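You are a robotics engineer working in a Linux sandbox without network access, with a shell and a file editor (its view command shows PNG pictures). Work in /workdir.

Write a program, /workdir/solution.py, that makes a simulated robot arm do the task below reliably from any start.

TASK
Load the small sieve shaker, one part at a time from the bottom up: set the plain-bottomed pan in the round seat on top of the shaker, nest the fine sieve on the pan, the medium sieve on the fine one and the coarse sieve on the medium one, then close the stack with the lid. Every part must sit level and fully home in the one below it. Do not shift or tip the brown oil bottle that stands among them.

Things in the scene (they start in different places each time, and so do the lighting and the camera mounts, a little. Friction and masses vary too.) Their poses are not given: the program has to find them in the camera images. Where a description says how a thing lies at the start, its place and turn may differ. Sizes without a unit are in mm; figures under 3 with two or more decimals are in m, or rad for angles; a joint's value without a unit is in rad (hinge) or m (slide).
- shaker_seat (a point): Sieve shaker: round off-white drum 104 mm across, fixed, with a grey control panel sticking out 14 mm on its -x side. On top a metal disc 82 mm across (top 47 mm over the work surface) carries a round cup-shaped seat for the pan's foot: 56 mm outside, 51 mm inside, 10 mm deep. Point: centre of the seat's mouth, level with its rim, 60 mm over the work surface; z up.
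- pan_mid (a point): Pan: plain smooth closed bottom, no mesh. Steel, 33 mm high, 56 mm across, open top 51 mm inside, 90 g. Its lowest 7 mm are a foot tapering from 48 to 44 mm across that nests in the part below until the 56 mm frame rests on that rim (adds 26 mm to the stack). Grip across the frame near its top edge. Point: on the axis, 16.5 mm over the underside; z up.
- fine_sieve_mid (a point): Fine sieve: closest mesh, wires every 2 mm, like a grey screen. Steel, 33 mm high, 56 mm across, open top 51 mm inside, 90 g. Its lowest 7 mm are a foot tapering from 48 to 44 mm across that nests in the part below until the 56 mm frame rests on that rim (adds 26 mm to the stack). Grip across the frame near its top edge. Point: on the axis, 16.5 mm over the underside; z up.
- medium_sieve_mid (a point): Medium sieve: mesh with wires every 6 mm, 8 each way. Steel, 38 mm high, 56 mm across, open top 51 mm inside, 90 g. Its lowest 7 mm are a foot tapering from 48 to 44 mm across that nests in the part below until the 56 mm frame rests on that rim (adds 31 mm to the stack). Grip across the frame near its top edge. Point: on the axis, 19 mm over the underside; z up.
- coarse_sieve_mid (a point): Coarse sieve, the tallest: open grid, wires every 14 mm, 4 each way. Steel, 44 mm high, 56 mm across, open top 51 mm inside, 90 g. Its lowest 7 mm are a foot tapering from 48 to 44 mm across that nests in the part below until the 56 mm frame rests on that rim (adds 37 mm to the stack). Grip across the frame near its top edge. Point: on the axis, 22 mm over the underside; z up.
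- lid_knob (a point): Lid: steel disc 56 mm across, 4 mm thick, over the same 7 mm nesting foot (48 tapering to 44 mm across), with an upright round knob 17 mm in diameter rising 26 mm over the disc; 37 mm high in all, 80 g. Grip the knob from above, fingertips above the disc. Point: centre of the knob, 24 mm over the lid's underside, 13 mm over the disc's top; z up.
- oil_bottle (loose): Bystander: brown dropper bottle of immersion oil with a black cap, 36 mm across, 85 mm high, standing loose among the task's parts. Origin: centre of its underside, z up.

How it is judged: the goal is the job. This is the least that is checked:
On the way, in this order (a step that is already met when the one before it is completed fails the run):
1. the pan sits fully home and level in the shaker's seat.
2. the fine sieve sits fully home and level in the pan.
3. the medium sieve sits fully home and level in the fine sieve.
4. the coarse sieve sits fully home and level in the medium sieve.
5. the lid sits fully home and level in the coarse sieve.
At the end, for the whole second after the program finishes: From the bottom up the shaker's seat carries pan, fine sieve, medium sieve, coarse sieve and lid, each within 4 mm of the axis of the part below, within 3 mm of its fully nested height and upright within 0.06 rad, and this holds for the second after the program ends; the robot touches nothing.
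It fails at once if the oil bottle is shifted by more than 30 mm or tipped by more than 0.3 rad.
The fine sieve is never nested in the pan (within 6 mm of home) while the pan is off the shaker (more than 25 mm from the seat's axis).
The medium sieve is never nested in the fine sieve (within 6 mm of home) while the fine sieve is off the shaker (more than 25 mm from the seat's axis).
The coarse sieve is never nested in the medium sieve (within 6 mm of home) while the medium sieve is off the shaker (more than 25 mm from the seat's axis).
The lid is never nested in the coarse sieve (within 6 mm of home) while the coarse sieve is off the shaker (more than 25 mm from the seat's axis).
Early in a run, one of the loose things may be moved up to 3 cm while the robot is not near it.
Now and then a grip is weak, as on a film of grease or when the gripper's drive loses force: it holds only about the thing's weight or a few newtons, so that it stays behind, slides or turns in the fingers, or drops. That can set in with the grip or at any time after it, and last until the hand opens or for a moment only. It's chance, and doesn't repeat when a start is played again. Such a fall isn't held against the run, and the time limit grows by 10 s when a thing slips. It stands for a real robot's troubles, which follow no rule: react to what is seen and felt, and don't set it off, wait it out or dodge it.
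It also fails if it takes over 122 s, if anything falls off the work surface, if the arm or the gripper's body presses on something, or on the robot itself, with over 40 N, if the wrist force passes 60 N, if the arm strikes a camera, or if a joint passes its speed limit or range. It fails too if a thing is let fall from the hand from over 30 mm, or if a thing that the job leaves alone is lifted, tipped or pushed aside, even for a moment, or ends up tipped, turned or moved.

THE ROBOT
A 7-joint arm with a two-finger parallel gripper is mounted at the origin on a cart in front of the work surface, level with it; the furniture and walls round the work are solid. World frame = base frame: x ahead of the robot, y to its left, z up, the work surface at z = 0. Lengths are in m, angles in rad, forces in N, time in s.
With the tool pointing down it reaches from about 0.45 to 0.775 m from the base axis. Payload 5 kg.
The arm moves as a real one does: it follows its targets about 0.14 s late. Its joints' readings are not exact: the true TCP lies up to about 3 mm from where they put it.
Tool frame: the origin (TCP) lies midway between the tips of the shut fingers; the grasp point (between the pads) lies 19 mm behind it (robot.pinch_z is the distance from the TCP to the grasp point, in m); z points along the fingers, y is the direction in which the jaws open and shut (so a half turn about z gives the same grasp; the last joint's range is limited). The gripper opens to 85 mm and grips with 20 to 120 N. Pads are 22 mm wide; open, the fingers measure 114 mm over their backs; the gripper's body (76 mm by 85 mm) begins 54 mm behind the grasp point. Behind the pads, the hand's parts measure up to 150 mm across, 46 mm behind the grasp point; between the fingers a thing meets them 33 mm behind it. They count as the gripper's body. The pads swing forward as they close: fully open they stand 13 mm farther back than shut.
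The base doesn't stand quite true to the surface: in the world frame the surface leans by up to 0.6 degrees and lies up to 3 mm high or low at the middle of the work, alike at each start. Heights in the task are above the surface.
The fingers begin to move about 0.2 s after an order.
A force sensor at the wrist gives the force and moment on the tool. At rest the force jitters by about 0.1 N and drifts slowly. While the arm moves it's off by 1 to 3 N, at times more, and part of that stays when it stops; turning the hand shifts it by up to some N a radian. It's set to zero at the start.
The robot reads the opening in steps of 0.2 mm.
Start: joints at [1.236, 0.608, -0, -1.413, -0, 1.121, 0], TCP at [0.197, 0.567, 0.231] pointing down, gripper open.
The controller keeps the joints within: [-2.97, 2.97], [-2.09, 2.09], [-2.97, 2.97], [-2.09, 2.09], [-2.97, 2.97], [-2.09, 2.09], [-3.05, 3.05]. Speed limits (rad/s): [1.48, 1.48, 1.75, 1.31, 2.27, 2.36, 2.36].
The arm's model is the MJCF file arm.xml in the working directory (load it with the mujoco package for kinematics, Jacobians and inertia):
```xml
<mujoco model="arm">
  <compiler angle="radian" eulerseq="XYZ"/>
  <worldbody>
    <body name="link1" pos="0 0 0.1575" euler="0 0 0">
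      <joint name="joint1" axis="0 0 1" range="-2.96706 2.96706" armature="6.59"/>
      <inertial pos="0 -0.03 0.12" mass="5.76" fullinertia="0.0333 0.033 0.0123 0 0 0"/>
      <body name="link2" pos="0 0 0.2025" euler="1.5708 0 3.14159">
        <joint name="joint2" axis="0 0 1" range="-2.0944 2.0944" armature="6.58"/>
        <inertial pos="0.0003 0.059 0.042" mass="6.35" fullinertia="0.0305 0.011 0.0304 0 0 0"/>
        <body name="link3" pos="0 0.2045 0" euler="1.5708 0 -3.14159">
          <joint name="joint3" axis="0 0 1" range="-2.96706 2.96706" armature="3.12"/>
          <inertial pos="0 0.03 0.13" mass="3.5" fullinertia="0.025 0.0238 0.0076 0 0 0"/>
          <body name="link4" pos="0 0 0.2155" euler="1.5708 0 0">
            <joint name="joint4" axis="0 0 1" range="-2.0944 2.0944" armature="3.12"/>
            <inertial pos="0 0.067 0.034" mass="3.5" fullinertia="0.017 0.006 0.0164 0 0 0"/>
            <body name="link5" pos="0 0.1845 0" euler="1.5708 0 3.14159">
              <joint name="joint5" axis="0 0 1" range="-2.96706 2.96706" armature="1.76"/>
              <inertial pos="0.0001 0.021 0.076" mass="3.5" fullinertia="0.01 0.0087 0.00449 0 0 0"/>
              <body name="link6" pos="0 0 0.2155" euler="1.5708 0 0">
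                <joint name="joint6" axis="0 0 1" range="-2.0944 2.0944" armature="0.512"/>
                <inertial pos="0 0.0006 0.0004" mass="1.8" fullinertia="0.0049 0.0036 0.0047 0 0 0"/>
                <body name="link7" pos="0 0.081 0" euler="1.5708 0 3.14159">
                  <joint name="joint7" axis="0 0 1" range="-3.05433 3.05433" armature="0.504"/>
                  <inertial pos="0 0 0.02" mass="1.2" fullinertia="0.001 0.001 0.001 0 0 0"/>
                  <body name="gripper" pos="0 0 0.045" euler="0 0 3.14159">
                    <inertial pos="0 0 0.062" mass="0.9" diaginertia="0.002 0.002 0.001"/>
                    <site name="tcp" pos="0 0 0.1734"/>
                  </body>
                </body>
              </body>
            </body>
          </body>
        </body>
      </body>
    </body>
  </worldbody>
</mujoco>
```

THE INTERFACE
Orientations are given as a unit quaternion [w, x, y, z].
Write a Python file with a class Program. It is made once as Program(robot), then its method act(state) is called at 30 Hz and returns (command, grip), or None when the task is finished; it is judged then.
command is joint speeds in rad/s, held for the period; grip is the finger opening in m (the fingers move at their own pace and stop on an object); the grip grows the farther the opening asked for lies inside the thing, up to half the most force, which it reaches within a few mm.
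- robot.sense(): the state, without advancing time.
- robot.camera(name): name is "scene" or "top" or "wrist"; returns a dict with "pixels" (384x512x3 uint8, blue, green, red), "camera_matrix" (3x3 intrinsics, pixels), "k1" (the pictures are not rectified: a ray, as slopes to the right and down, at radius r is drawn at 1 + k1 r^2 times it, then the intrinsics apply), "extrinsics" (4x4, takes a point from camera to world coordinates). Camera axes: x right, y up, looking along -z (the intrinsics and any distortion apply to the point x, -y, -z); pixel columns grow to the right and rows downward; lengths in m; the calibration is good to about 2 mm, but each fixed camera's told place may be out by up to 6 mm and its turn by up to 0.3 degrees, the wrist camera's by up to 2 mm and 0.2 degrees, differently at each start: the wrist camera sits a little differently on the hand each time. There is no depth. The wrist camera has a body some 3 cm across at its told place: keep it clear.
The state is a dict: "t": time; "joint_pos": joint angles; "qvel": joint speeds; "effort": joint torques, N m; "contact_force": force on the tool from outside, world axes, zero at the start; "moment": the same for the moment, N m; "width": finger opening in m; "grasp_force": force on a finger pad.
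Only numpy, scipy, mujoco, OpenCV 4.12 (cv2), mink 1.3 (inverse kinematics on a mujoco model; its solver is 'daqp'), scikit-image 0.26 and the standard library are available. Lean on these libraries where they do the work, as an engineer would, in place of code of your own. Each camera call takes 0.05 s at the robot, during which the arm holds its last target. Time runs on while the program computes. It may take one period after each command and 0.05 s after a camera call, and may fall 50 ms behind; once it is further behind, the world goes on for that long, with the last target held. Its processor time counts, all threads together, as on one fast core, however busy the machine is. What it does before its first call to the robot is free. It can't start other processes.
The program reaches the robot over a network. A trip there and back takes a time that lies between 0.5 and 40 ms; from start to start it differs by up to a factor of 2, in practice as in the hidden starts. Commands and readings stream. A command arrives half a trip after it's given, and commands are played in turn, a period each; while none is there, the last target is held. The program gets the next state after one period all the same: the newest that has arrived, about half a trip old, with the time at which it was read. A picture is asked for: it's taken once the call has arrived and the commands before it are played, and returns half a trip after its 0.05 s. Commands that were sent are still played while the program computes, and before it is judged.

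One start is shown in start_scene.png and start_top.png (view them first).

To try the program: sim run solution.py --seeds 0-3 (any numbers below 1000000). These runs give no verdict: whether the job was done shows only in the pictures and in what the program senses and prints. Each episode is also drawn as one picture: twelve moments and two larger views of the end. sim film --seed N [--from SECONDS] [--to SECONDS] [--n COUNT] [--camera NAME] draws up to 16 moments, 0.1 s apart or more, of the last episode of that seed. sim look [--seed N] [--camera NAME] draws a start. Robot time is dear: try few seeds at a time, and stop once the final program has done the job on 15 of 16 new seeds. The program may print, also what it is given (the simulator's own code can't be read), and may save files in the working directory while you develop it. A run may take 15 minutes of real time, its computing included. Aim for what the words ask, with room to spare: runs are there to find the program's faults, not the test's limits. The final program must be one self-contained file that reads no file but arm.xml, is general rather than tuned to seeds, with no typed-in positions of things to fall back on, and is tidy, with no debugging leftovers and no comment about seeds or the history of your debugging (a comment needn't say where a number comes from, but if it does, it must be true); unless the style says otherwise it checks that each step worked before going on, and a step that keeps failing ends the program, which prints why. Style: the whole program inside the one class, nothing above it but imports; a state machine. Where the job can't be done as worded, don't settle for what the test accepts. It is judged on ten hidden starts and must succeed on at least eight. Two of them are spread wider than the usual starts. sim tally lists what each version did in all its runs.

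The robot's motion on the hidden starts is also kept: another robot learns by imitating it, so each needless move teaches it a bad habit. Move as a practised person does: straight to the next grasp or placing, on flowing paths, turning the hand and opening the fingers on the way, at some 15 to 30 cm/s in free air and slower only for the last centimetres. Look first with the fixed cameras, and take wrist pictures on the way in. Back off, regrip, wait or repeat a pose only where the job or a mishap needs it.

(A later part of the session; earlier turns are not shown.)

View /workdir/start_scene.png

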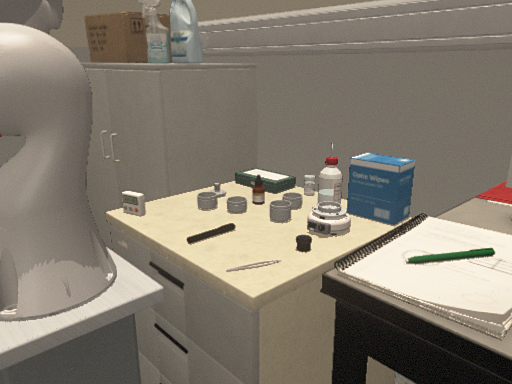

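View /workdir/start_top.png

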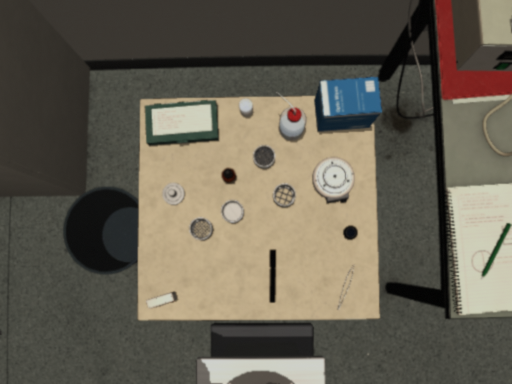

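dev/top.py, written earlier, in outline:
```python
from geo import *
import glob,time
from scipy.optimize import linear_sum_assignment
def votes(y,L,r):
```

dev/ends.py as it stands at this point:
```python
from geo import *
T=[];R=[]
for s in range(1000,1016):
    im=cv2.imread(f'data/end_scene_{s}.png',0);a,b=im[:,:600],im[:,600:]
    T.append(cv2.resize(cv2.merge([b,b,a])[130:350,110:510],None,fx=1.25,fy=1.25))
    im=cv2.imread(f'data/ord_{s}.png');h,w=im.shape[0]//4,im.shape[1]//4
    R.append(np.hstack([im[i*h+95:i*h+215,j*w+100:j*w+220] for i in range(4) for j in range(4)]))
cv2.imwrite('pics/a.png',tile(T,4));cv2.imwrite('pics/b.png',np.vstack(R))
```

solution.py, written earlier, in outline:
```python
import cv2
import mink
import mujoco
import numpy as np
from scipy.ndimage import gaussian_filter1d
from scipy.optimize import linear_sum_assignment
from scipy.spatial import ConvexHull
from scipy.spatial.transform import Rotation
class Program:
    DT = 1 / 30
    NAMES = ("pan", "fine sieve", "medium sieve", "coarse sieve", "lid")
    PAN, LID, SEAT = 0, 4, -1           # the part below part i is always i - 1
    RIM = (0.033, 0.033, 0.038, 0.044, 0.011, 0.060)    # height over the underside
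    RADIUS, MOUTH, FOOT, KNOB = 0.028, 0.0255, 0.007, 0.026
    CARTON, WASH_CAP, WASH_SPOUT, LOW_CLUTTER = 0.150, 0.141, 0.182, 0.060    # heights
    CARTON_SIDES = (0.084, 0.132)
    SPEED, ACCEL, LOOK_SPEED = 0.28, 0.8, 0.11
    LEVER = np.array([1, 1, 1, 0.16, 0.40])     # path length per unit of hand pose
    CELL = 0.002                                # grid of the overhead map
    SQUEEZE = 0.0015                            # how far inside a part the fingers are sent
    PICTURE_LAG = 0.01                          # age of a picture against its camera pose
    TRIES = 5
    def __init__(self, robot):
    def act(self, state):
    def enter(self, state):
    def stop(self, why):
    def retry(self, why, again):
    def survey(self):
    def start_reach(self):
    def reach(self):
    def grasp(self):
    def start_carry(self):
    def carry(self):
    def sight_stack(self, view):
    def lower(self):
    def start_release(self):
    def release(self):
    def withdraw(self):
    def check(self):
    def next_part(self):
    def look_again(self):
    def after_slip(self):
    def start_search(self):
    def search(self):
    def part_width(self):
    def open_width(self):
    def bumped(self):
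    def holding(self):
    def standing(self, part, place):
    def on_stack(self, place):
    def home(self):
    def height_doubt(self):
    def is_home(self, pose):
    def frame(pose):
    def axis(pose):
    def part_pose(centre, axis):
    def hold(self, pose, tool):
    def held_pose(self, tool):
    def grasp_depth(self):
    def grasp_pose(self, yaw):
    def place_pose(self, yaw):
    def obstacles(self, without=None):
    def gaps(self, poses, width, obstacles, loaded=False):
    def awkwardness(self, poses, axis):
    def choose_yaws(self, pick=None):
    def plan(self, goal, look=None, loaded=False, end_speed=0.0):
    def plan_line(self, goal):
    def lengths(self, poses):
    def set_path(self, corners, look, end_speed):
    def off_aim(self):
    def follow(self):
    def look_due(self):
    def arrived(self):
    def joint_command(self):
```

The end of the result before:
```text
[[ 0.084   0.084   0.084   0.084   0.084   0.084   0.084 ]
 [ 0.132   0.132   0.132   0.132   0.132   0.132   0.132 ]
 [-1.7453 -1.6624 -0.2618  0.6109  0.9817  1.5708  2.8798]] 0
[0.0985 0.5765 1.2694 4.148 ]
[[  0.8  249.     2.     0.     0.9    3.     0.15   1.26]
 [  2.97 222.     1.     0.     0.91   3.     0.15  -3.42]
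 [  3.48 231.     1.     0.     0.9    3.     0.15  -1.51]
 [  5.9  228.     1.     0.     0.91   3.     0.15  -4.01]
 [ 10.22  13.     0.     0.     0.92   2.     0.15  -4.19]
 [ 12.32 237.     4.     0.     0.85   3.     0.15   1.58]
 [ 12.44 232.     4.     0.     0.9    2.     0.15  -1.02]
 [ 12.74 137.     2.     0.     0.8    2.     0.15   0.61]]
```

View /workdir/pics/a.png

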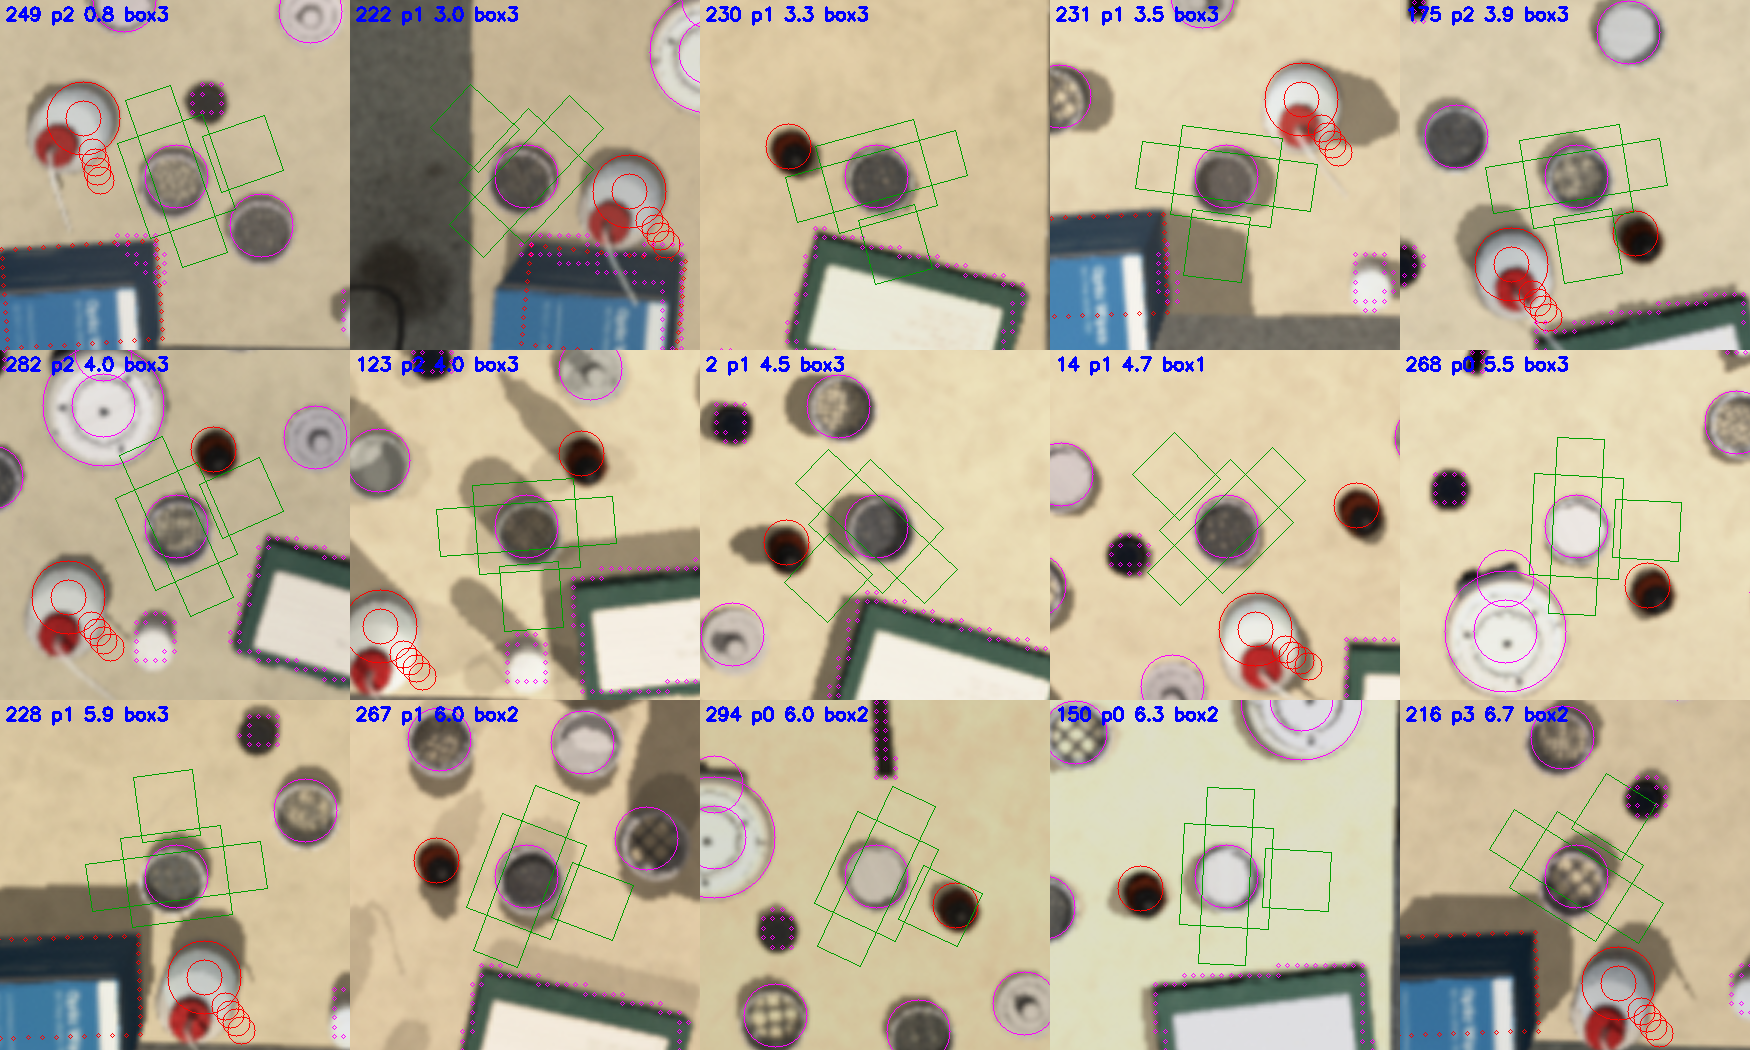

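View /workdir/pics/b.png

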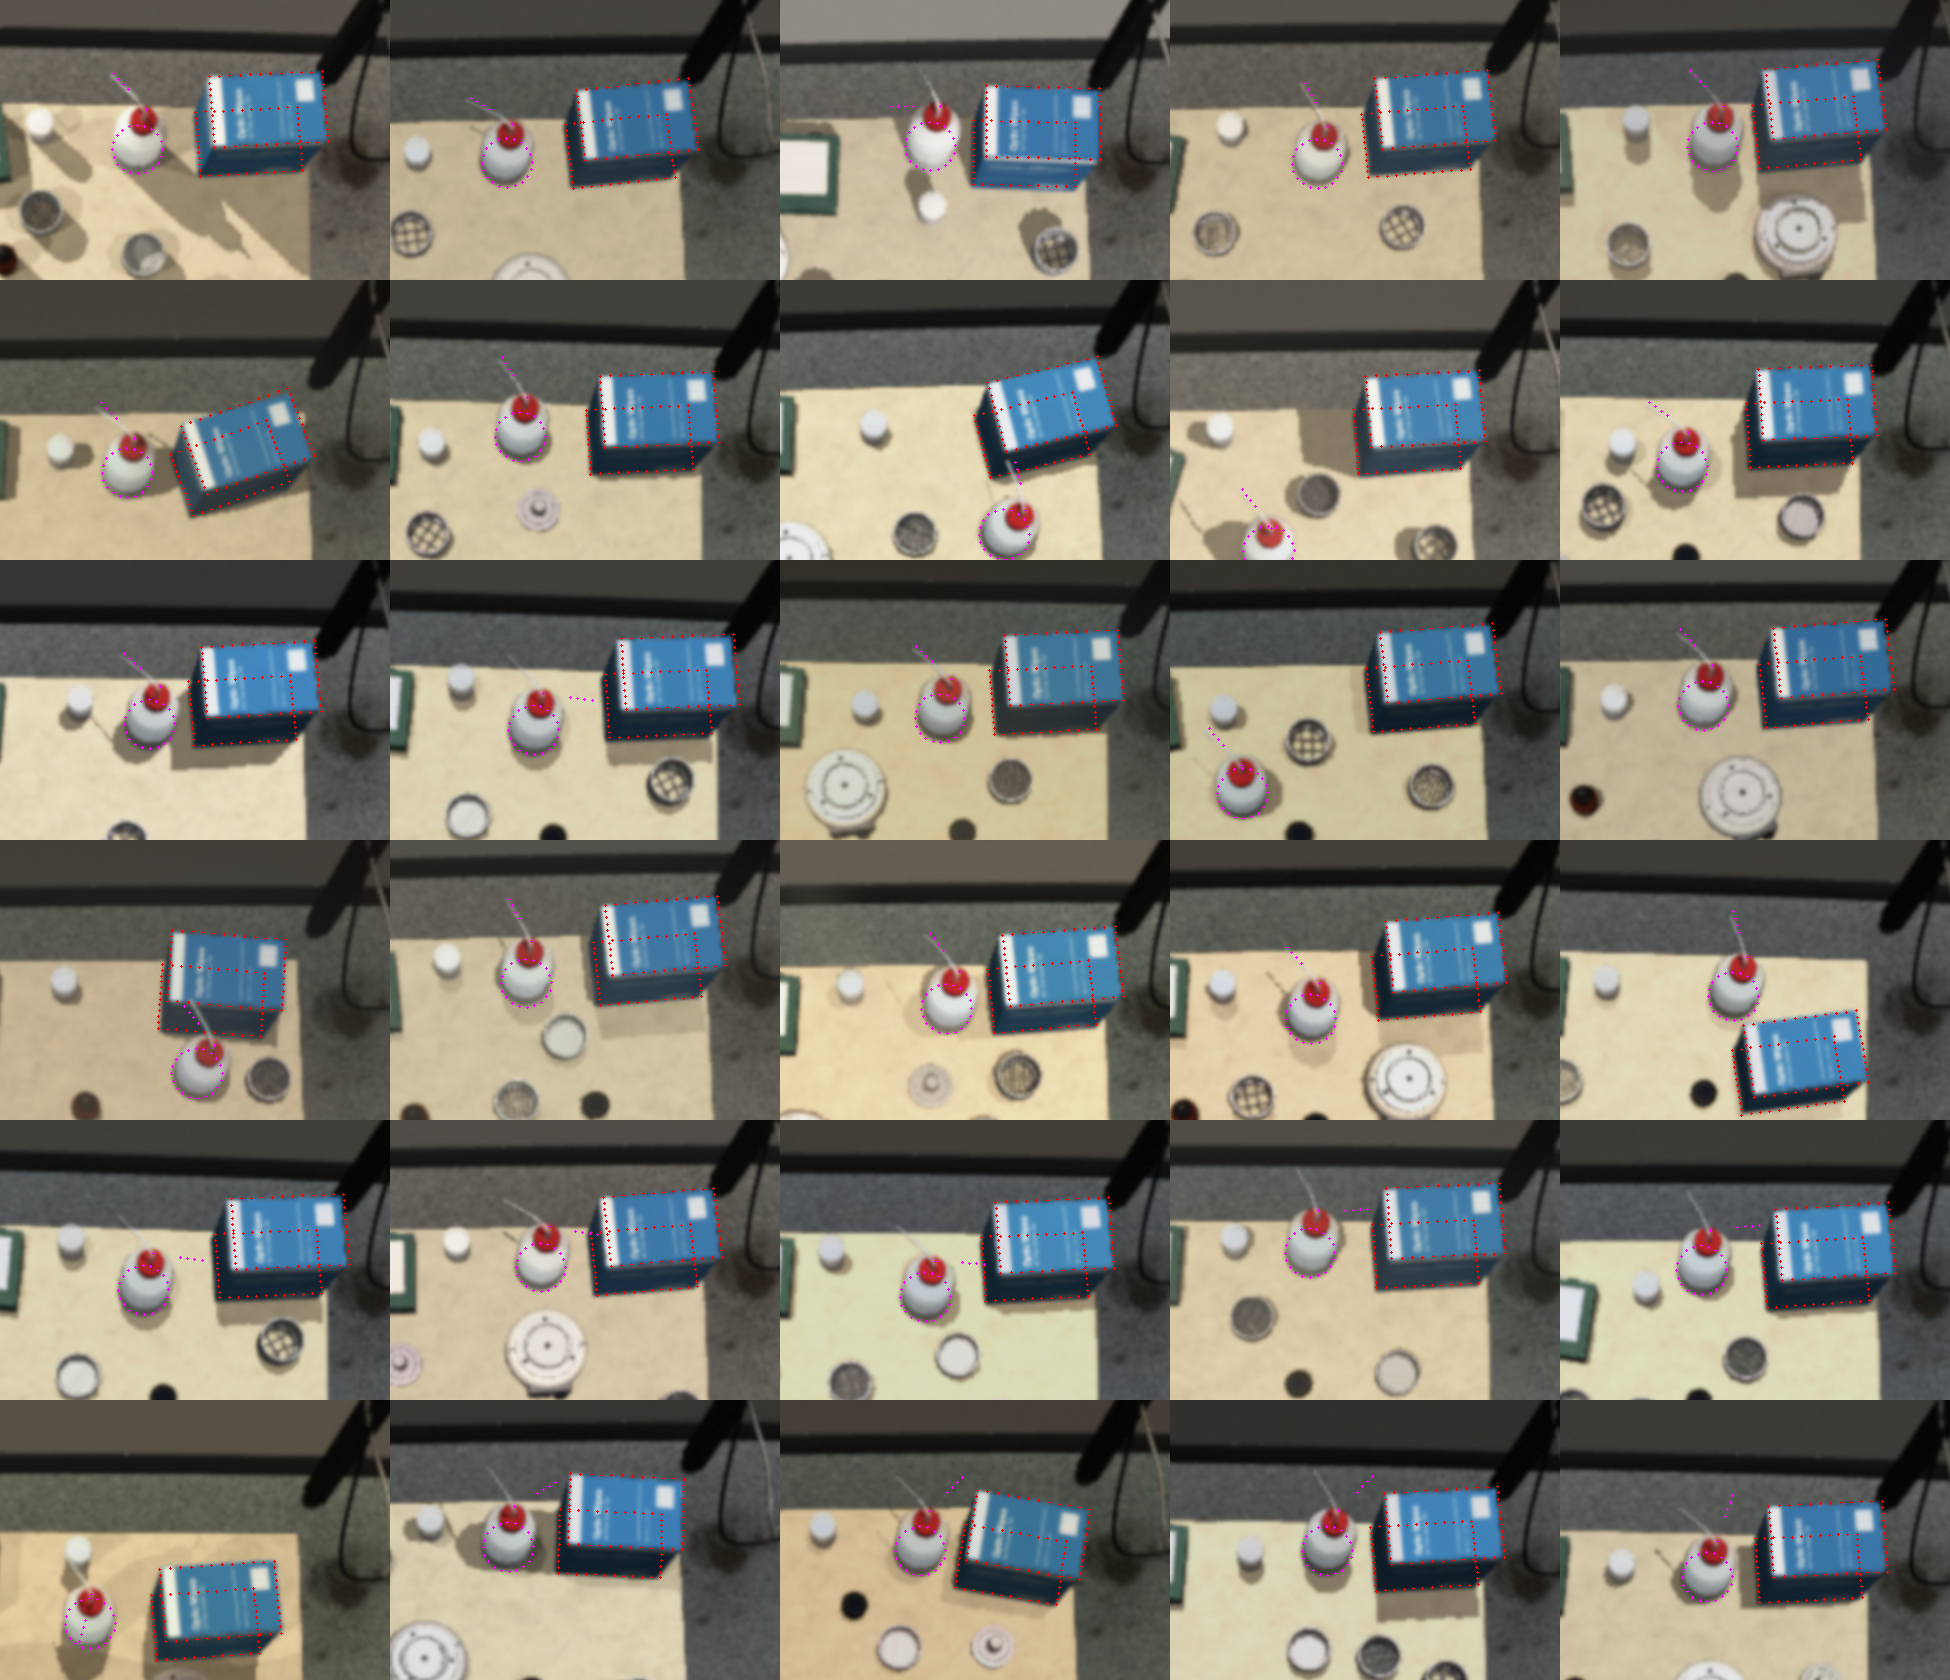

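```bash
cd /workdir; sim run solution.py --seeds 175,249,222,231,228,13,123 | sed 's/(forces.*limit)//' | grep -v -E "printed|drawn"; sim tally | tail -1
cat > dev/m3.py <<'E'
import sys;sys.path.insert(0,'.')
from top import *
from solution import Program
R=[]
class P(Program):
    def complete_carton(s,v,c):
        r=super().complete_carton(v,c);d=r[3]-r[0];R.append([abs(np.linalg.norm(c[0]-c[1])-np.linalg.norm(c[1]-c[2])),np.arctan2(d[1],d[0])]);return r
for c in D: P(None).map_scene(c)
print(np.sort(R,0)[[0,1,2,-3,-2,-1]])
E
python dev/m3.py
```

```text
seed 175: ran (35.04 s, 0.12 s of it while the program computed)
  peaks : {'wrist_N': 19.86, 'joint_speed': 0.49}
    The shaker is loaded.
seed 249: ran (40.39 s, 0.12 s of it while the program computed)
  peaks : {'wrist_N': 11.7, 'joint_speed': 0.75}
    The shaker is loaded.
seed 222: ran (38.57 s, 0.11 s of it while the program computed)
  peaks : {'wrist_N': 18.15, 'joint_speed': 0.66}
    The shaker is loaded.
seed 231: ran (38.83 s, 0.11 s of it while the program computed)
  peaks : {'wrist_N': 28.68, 'joint_speed': 0.53}
    The shaker is loaded.
seed 228: ran (40.34 s, 0.15 s of it while the program computed)
  peaks : {'wrist_N': 21.29, 'joint_speed': 0.73}
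    The shaker is loaded.
seed 13: ran (37.91 s, 0.05 s of it while the program computed)
  peaks : {'wrist_N': 14.49, 'joint_speed': 0.75}
    The shaker is loaded.
seed 123: ran (37.1 s, 0.1 s of it while the program computed)
  peaks : {'wrist_N': 26.32, 'joint_speed': 0.59}
    The shaker is loaded.
7 run
version 46, solution.py as it stands: 7 runs, on seeds 13,123,175,222,228,231,249; peak wrist force 29 N, highest fall 0 mm, largest shift of a thing to be left alone 0 mm
[[0.014  1.3135]
 [0.0149 1.3495]
 [0.015  1.3612]
 [0.0545 1.8925]
 [0.0549 1.9011]
 [0.0615 1.936 ]]
```

```bash
cd /workdir; for r in 2000-2007 2008-2015; do sim run solution.py --seeds $r | sed 's/(forces.*limit)//' | grep -v -E "printed|drawn"; done; sim tally | tail -1
for s in $(seq 2000 2015); do p=$(sim film --seed $s --n 2 --camera scene | grep -o '/workdir.*png'); mv $p data/end_scene_$s.png; p=$(sim film --seed $s --from 4 --to 31 --n 16 --camera wrist | grep -o '/workdir.*png'); mv $p data/ord_$s.png; done; sed -i 's/1000,1016/2000,2016/' dev/ends.py; python dev/ends.py
```

View /workdir/pics/a.png

View /workdir/pics/b.png

```text
seed 2000: ran (36.43 s, 0.1 s of it while the program computed)
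  peaks : {'wrist_N': 16.61, 'joint_speed': 0.53}
    The shaker is loaded.
seed 2001: ran (37.73 s, 0.15 s of it while the program computed)
  peaks : {'wrist_N': 13.85, 'joint_speed': 0.64}
    The shaker is loaded.
seed 2002: ran (35.88 s, 0.16 s of it while the program computed)
  peaks : {'wrist_N': 18.8, 'joint_speed': 0.64}
    The shaker is loaded.
seed 2003: ran (40.02 s, 0.05 s of it while the program computed)
  peaks : {'wrist_N': 9.73, 'joint_speed': 0.71}
    The shaker is loaded.
seed 2004: ran (36.86 s, 0.06 s of it while the program computed)
  peaks : {'wrist_N': 18.77, 'joint_speed': 0.65}
    The shaker is loaded.
seed 2005: ran (36.88 s, 0.1 s of it while the program computed)
  peaks : {'wrist_N': 15.79, 'joint_speed': 0.55}
    The shaker is loaded.
seed 2006: ran (34.85 s, 0.06 s of it while the program computed)
  peaks : {'wrist_N': 23.12, 'joint_speed': 0.57}
    The shaker is loaded.
seed 2007: ran (34.23 s, 0.05 s of it while the program computed)
  peaks : {'wrist_N': 15.53, 'joint_speed': 0.6}
    The shaker is loaded.
8 run
seed 2008: ran (38.66 s, 0.1 s of it while the program computed)
  peaks : {'wrist_N': 24.19, 'joint_speed': 0.66}
    The shaker is loaded.
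seed 2009: ran (36.99 s, 0.17 s of it while the program computed)
  peaks : {'wrist_N': 12.63, 'joint_speed': 0.59}
    The shaker is loaded.
seed 2010: ran (36.51 s, 0.05 s of it while the program computed)
  peaks : {'wrist_N': 11.11, 'joint_speed': 0.69}
    The shaker is loaded.
seed 2011: ran (36.43 s, 0.15 s of it while the program computed)
  peaks : {'wrist_N': 13.02, 'joint_speed': 0.66}
    The shaker is loaded.
seed 2012: ran (35.68 s, 0.11 s of it while the program computed)
  peaks : {'wrist_N': 22.74, 'joint_speed': 0.61}
    The shaker is loaded.
seed 2013: ran (35.54 s, 0.05 s of it while the program computed)
  peaks : {'wrist_N': 28.01, 'joint_speed': 0.67}
    The shaker is loaded.
seed 2014: ran (37.15 s, 0.05 s of it while the program computed)
  peaks : {'wrist_N': 19.5, 'joint_speed': 0.57}
    The shaker is loaded.
seed 2015: ran (38.48 s, 0.15 s of it while the program computed)
  peaks : {'wrist_N': 9.84, 'joint_speed': 0.79}
    The shaker is loaded.
8 run
version 46, solution.py as it stands: 23 runs, on seeds 13,123,175,222,228,231,249,2000-2015; peak wrist force 29 N, highest fall 0 mm, largest shift of a thing to be left alone 0 mm
```

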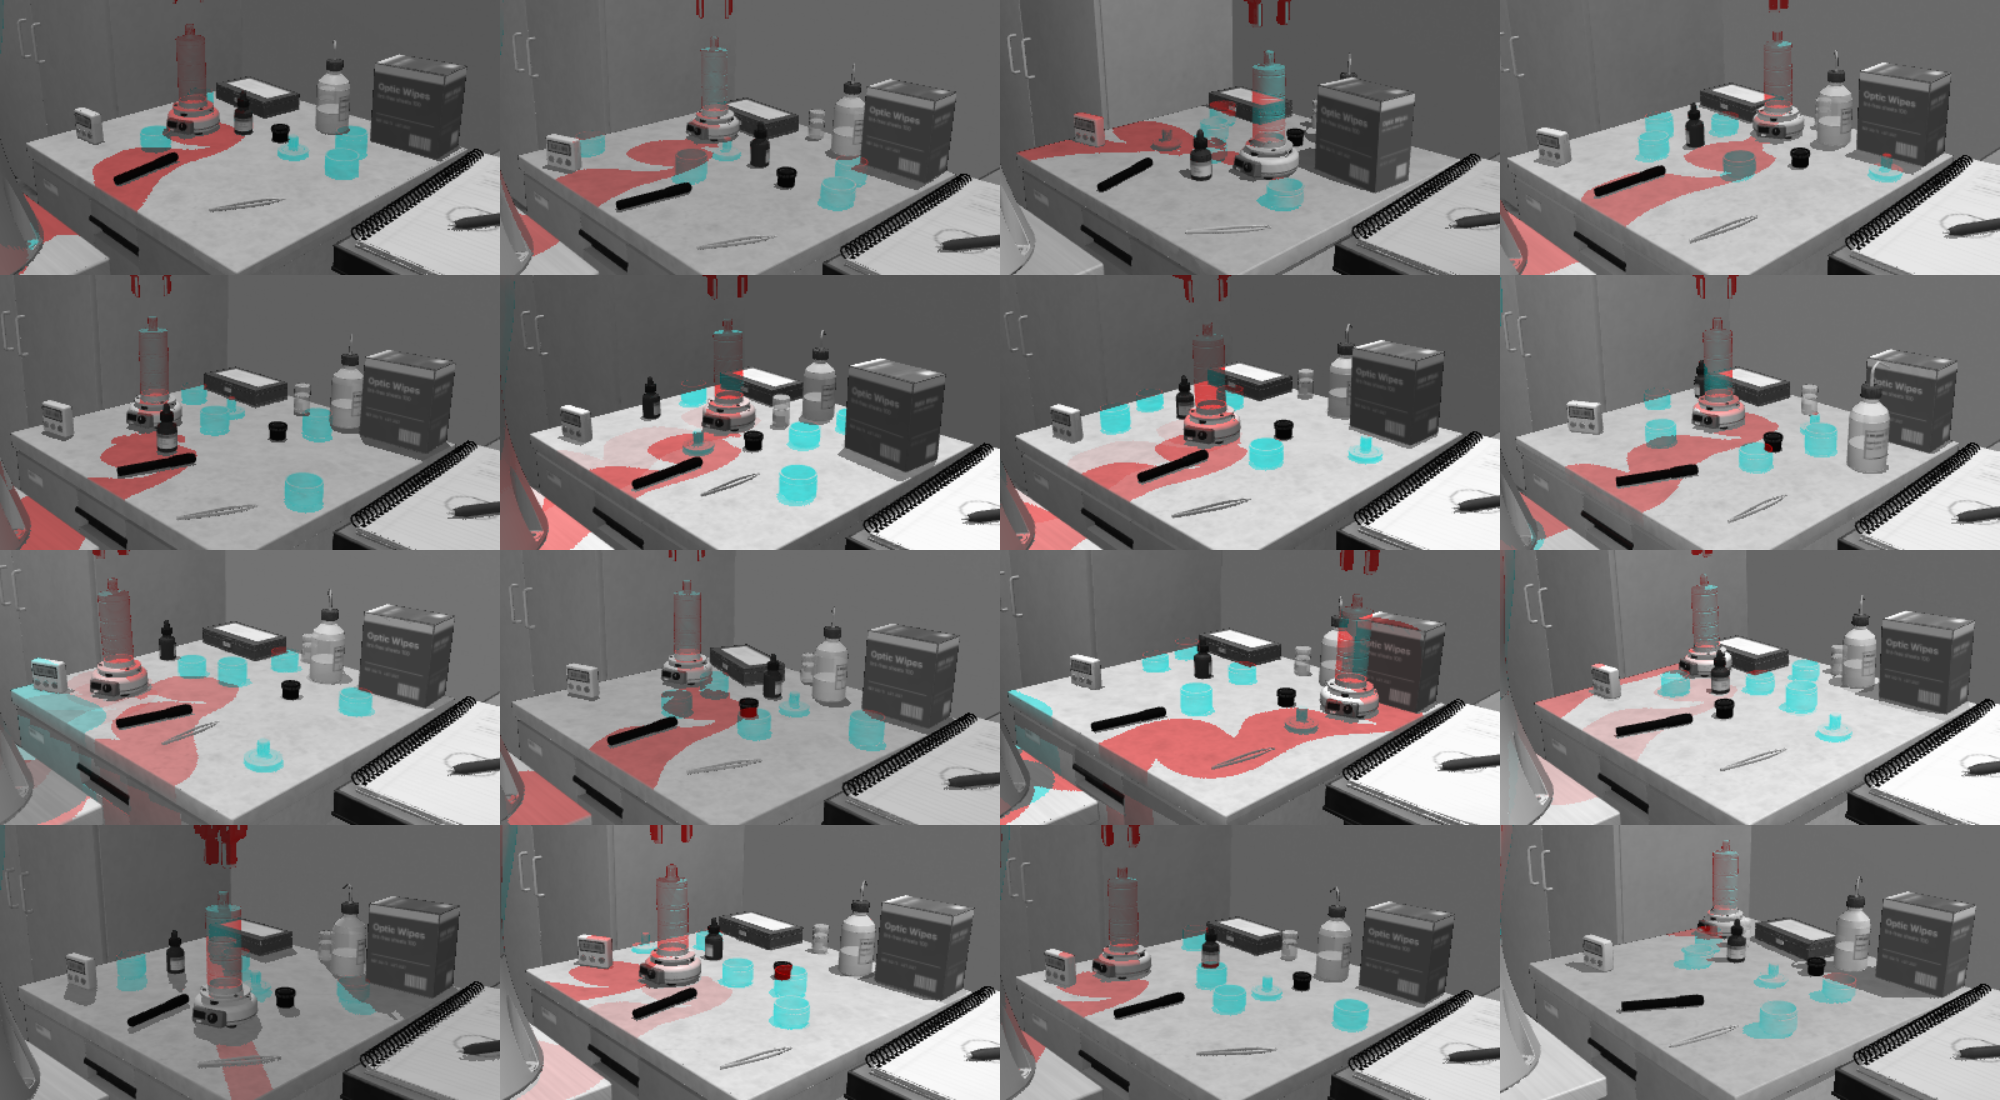

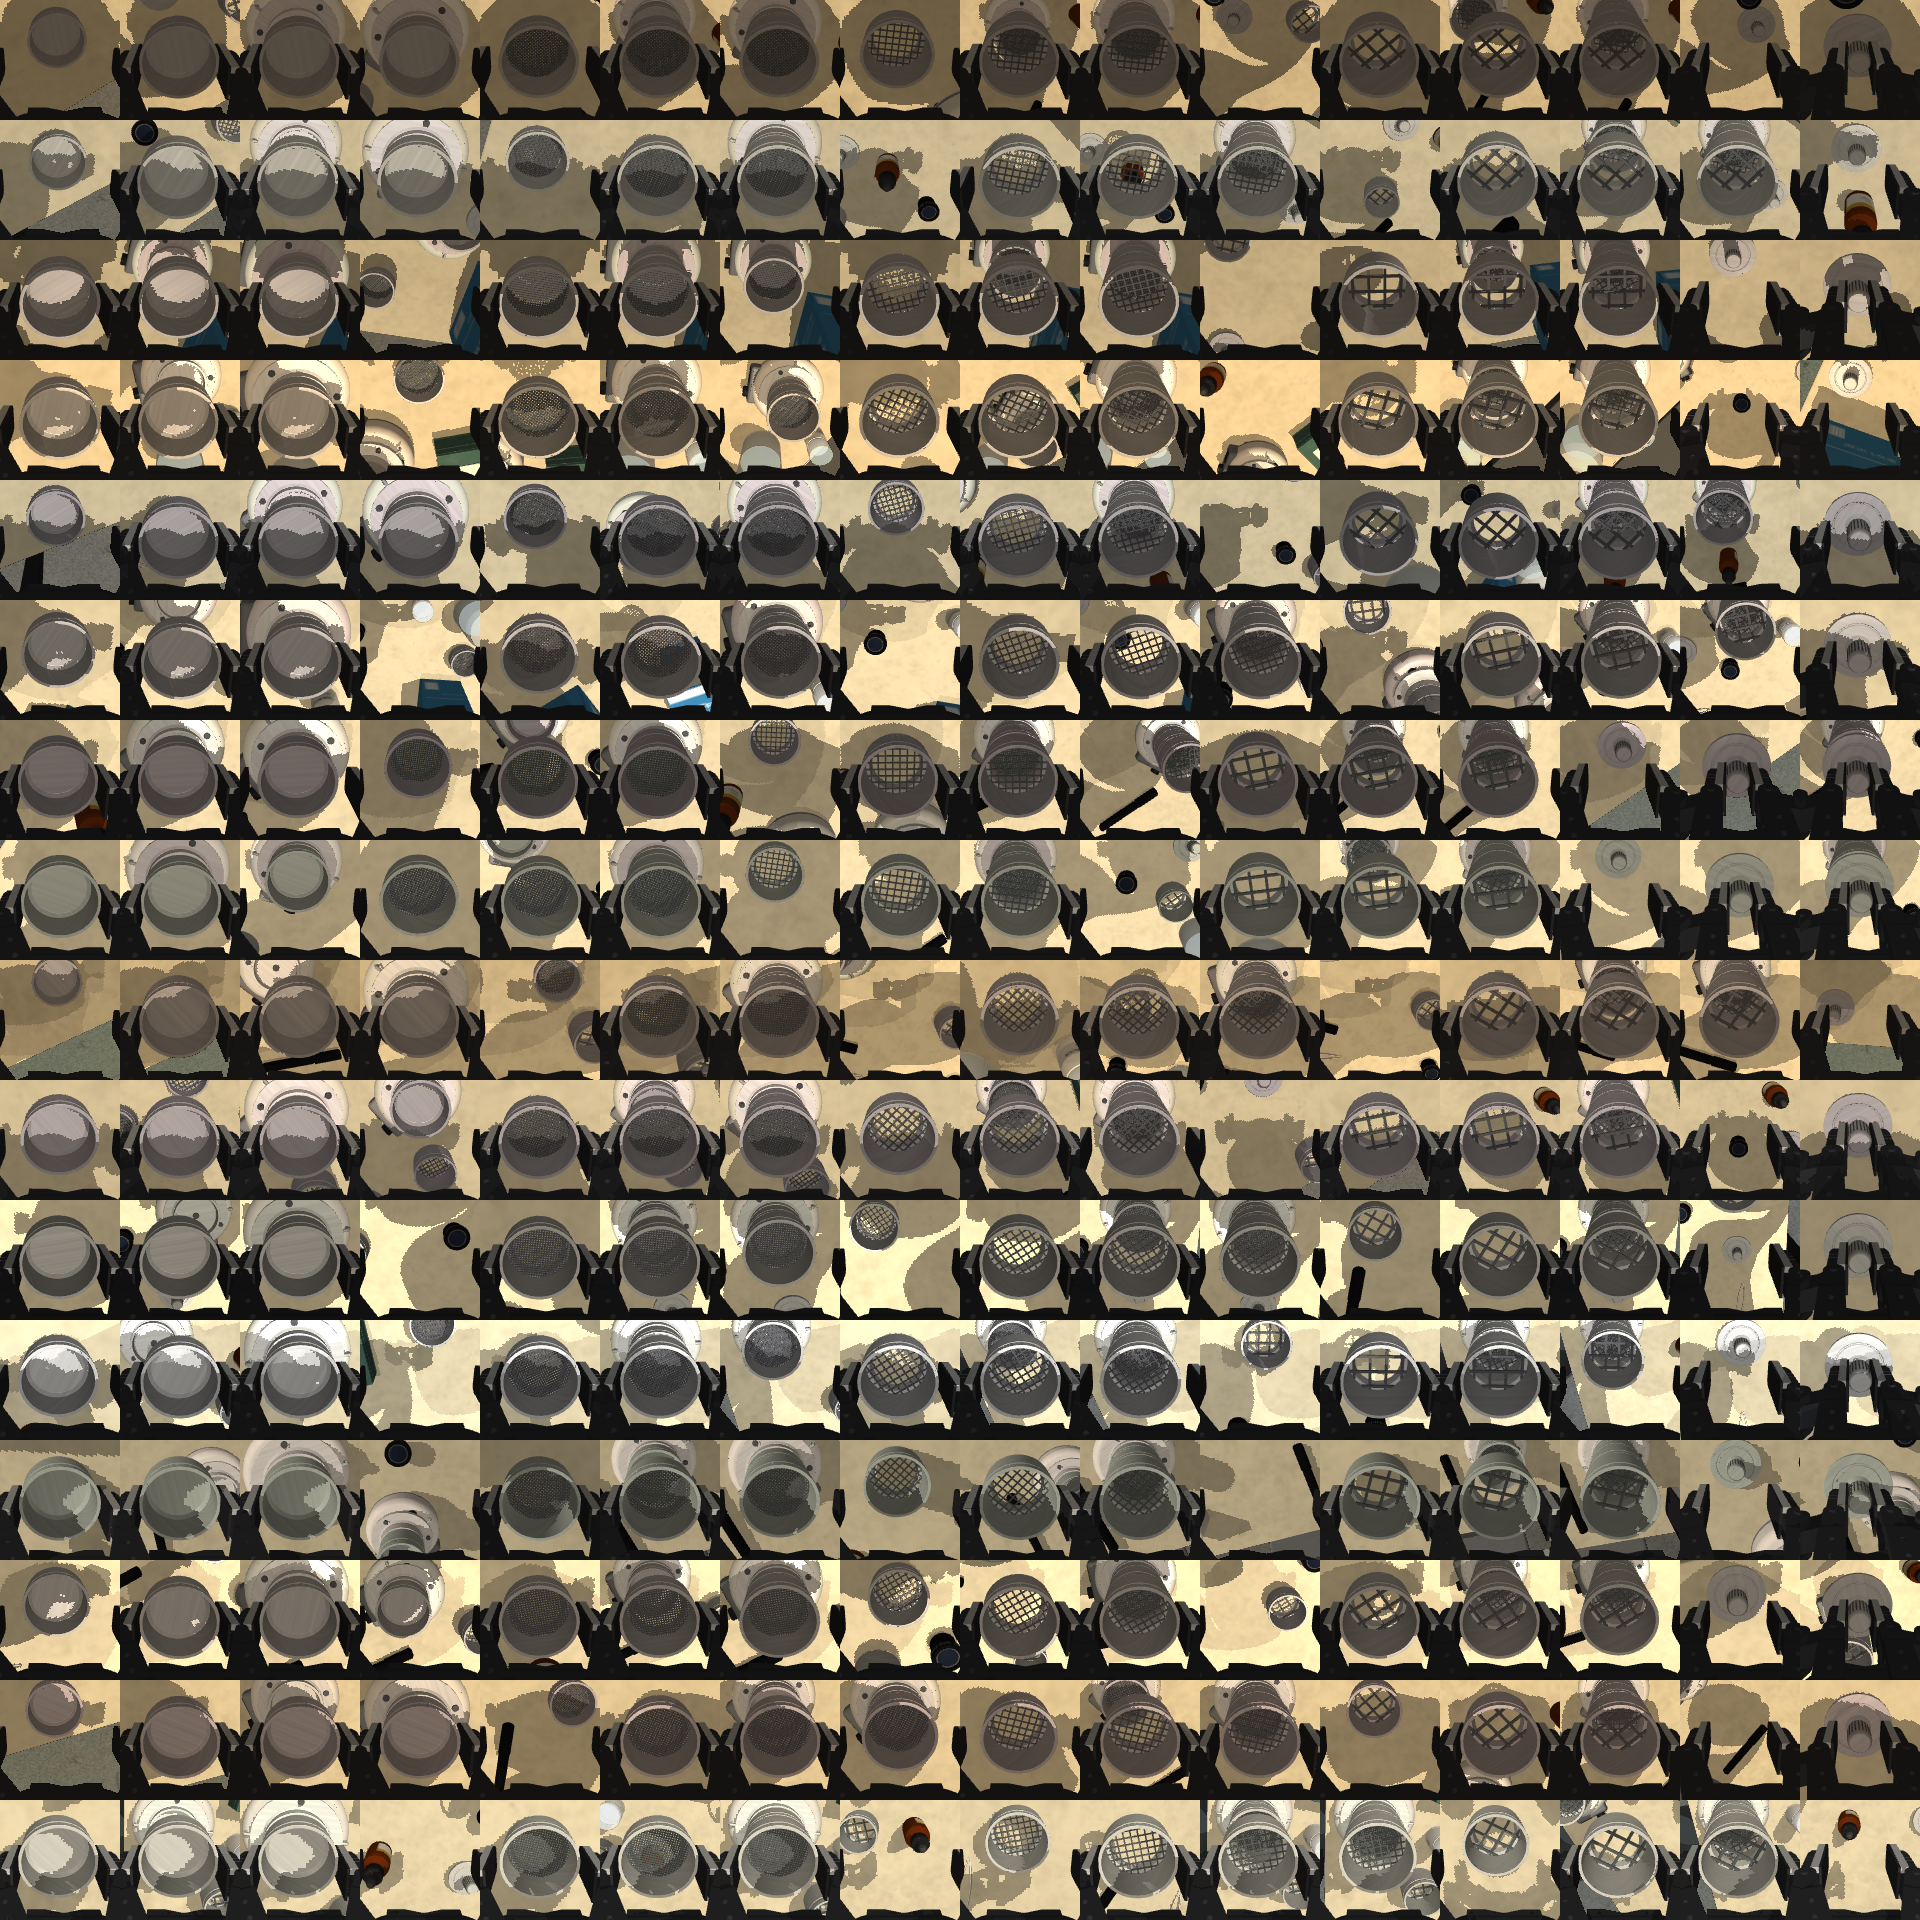

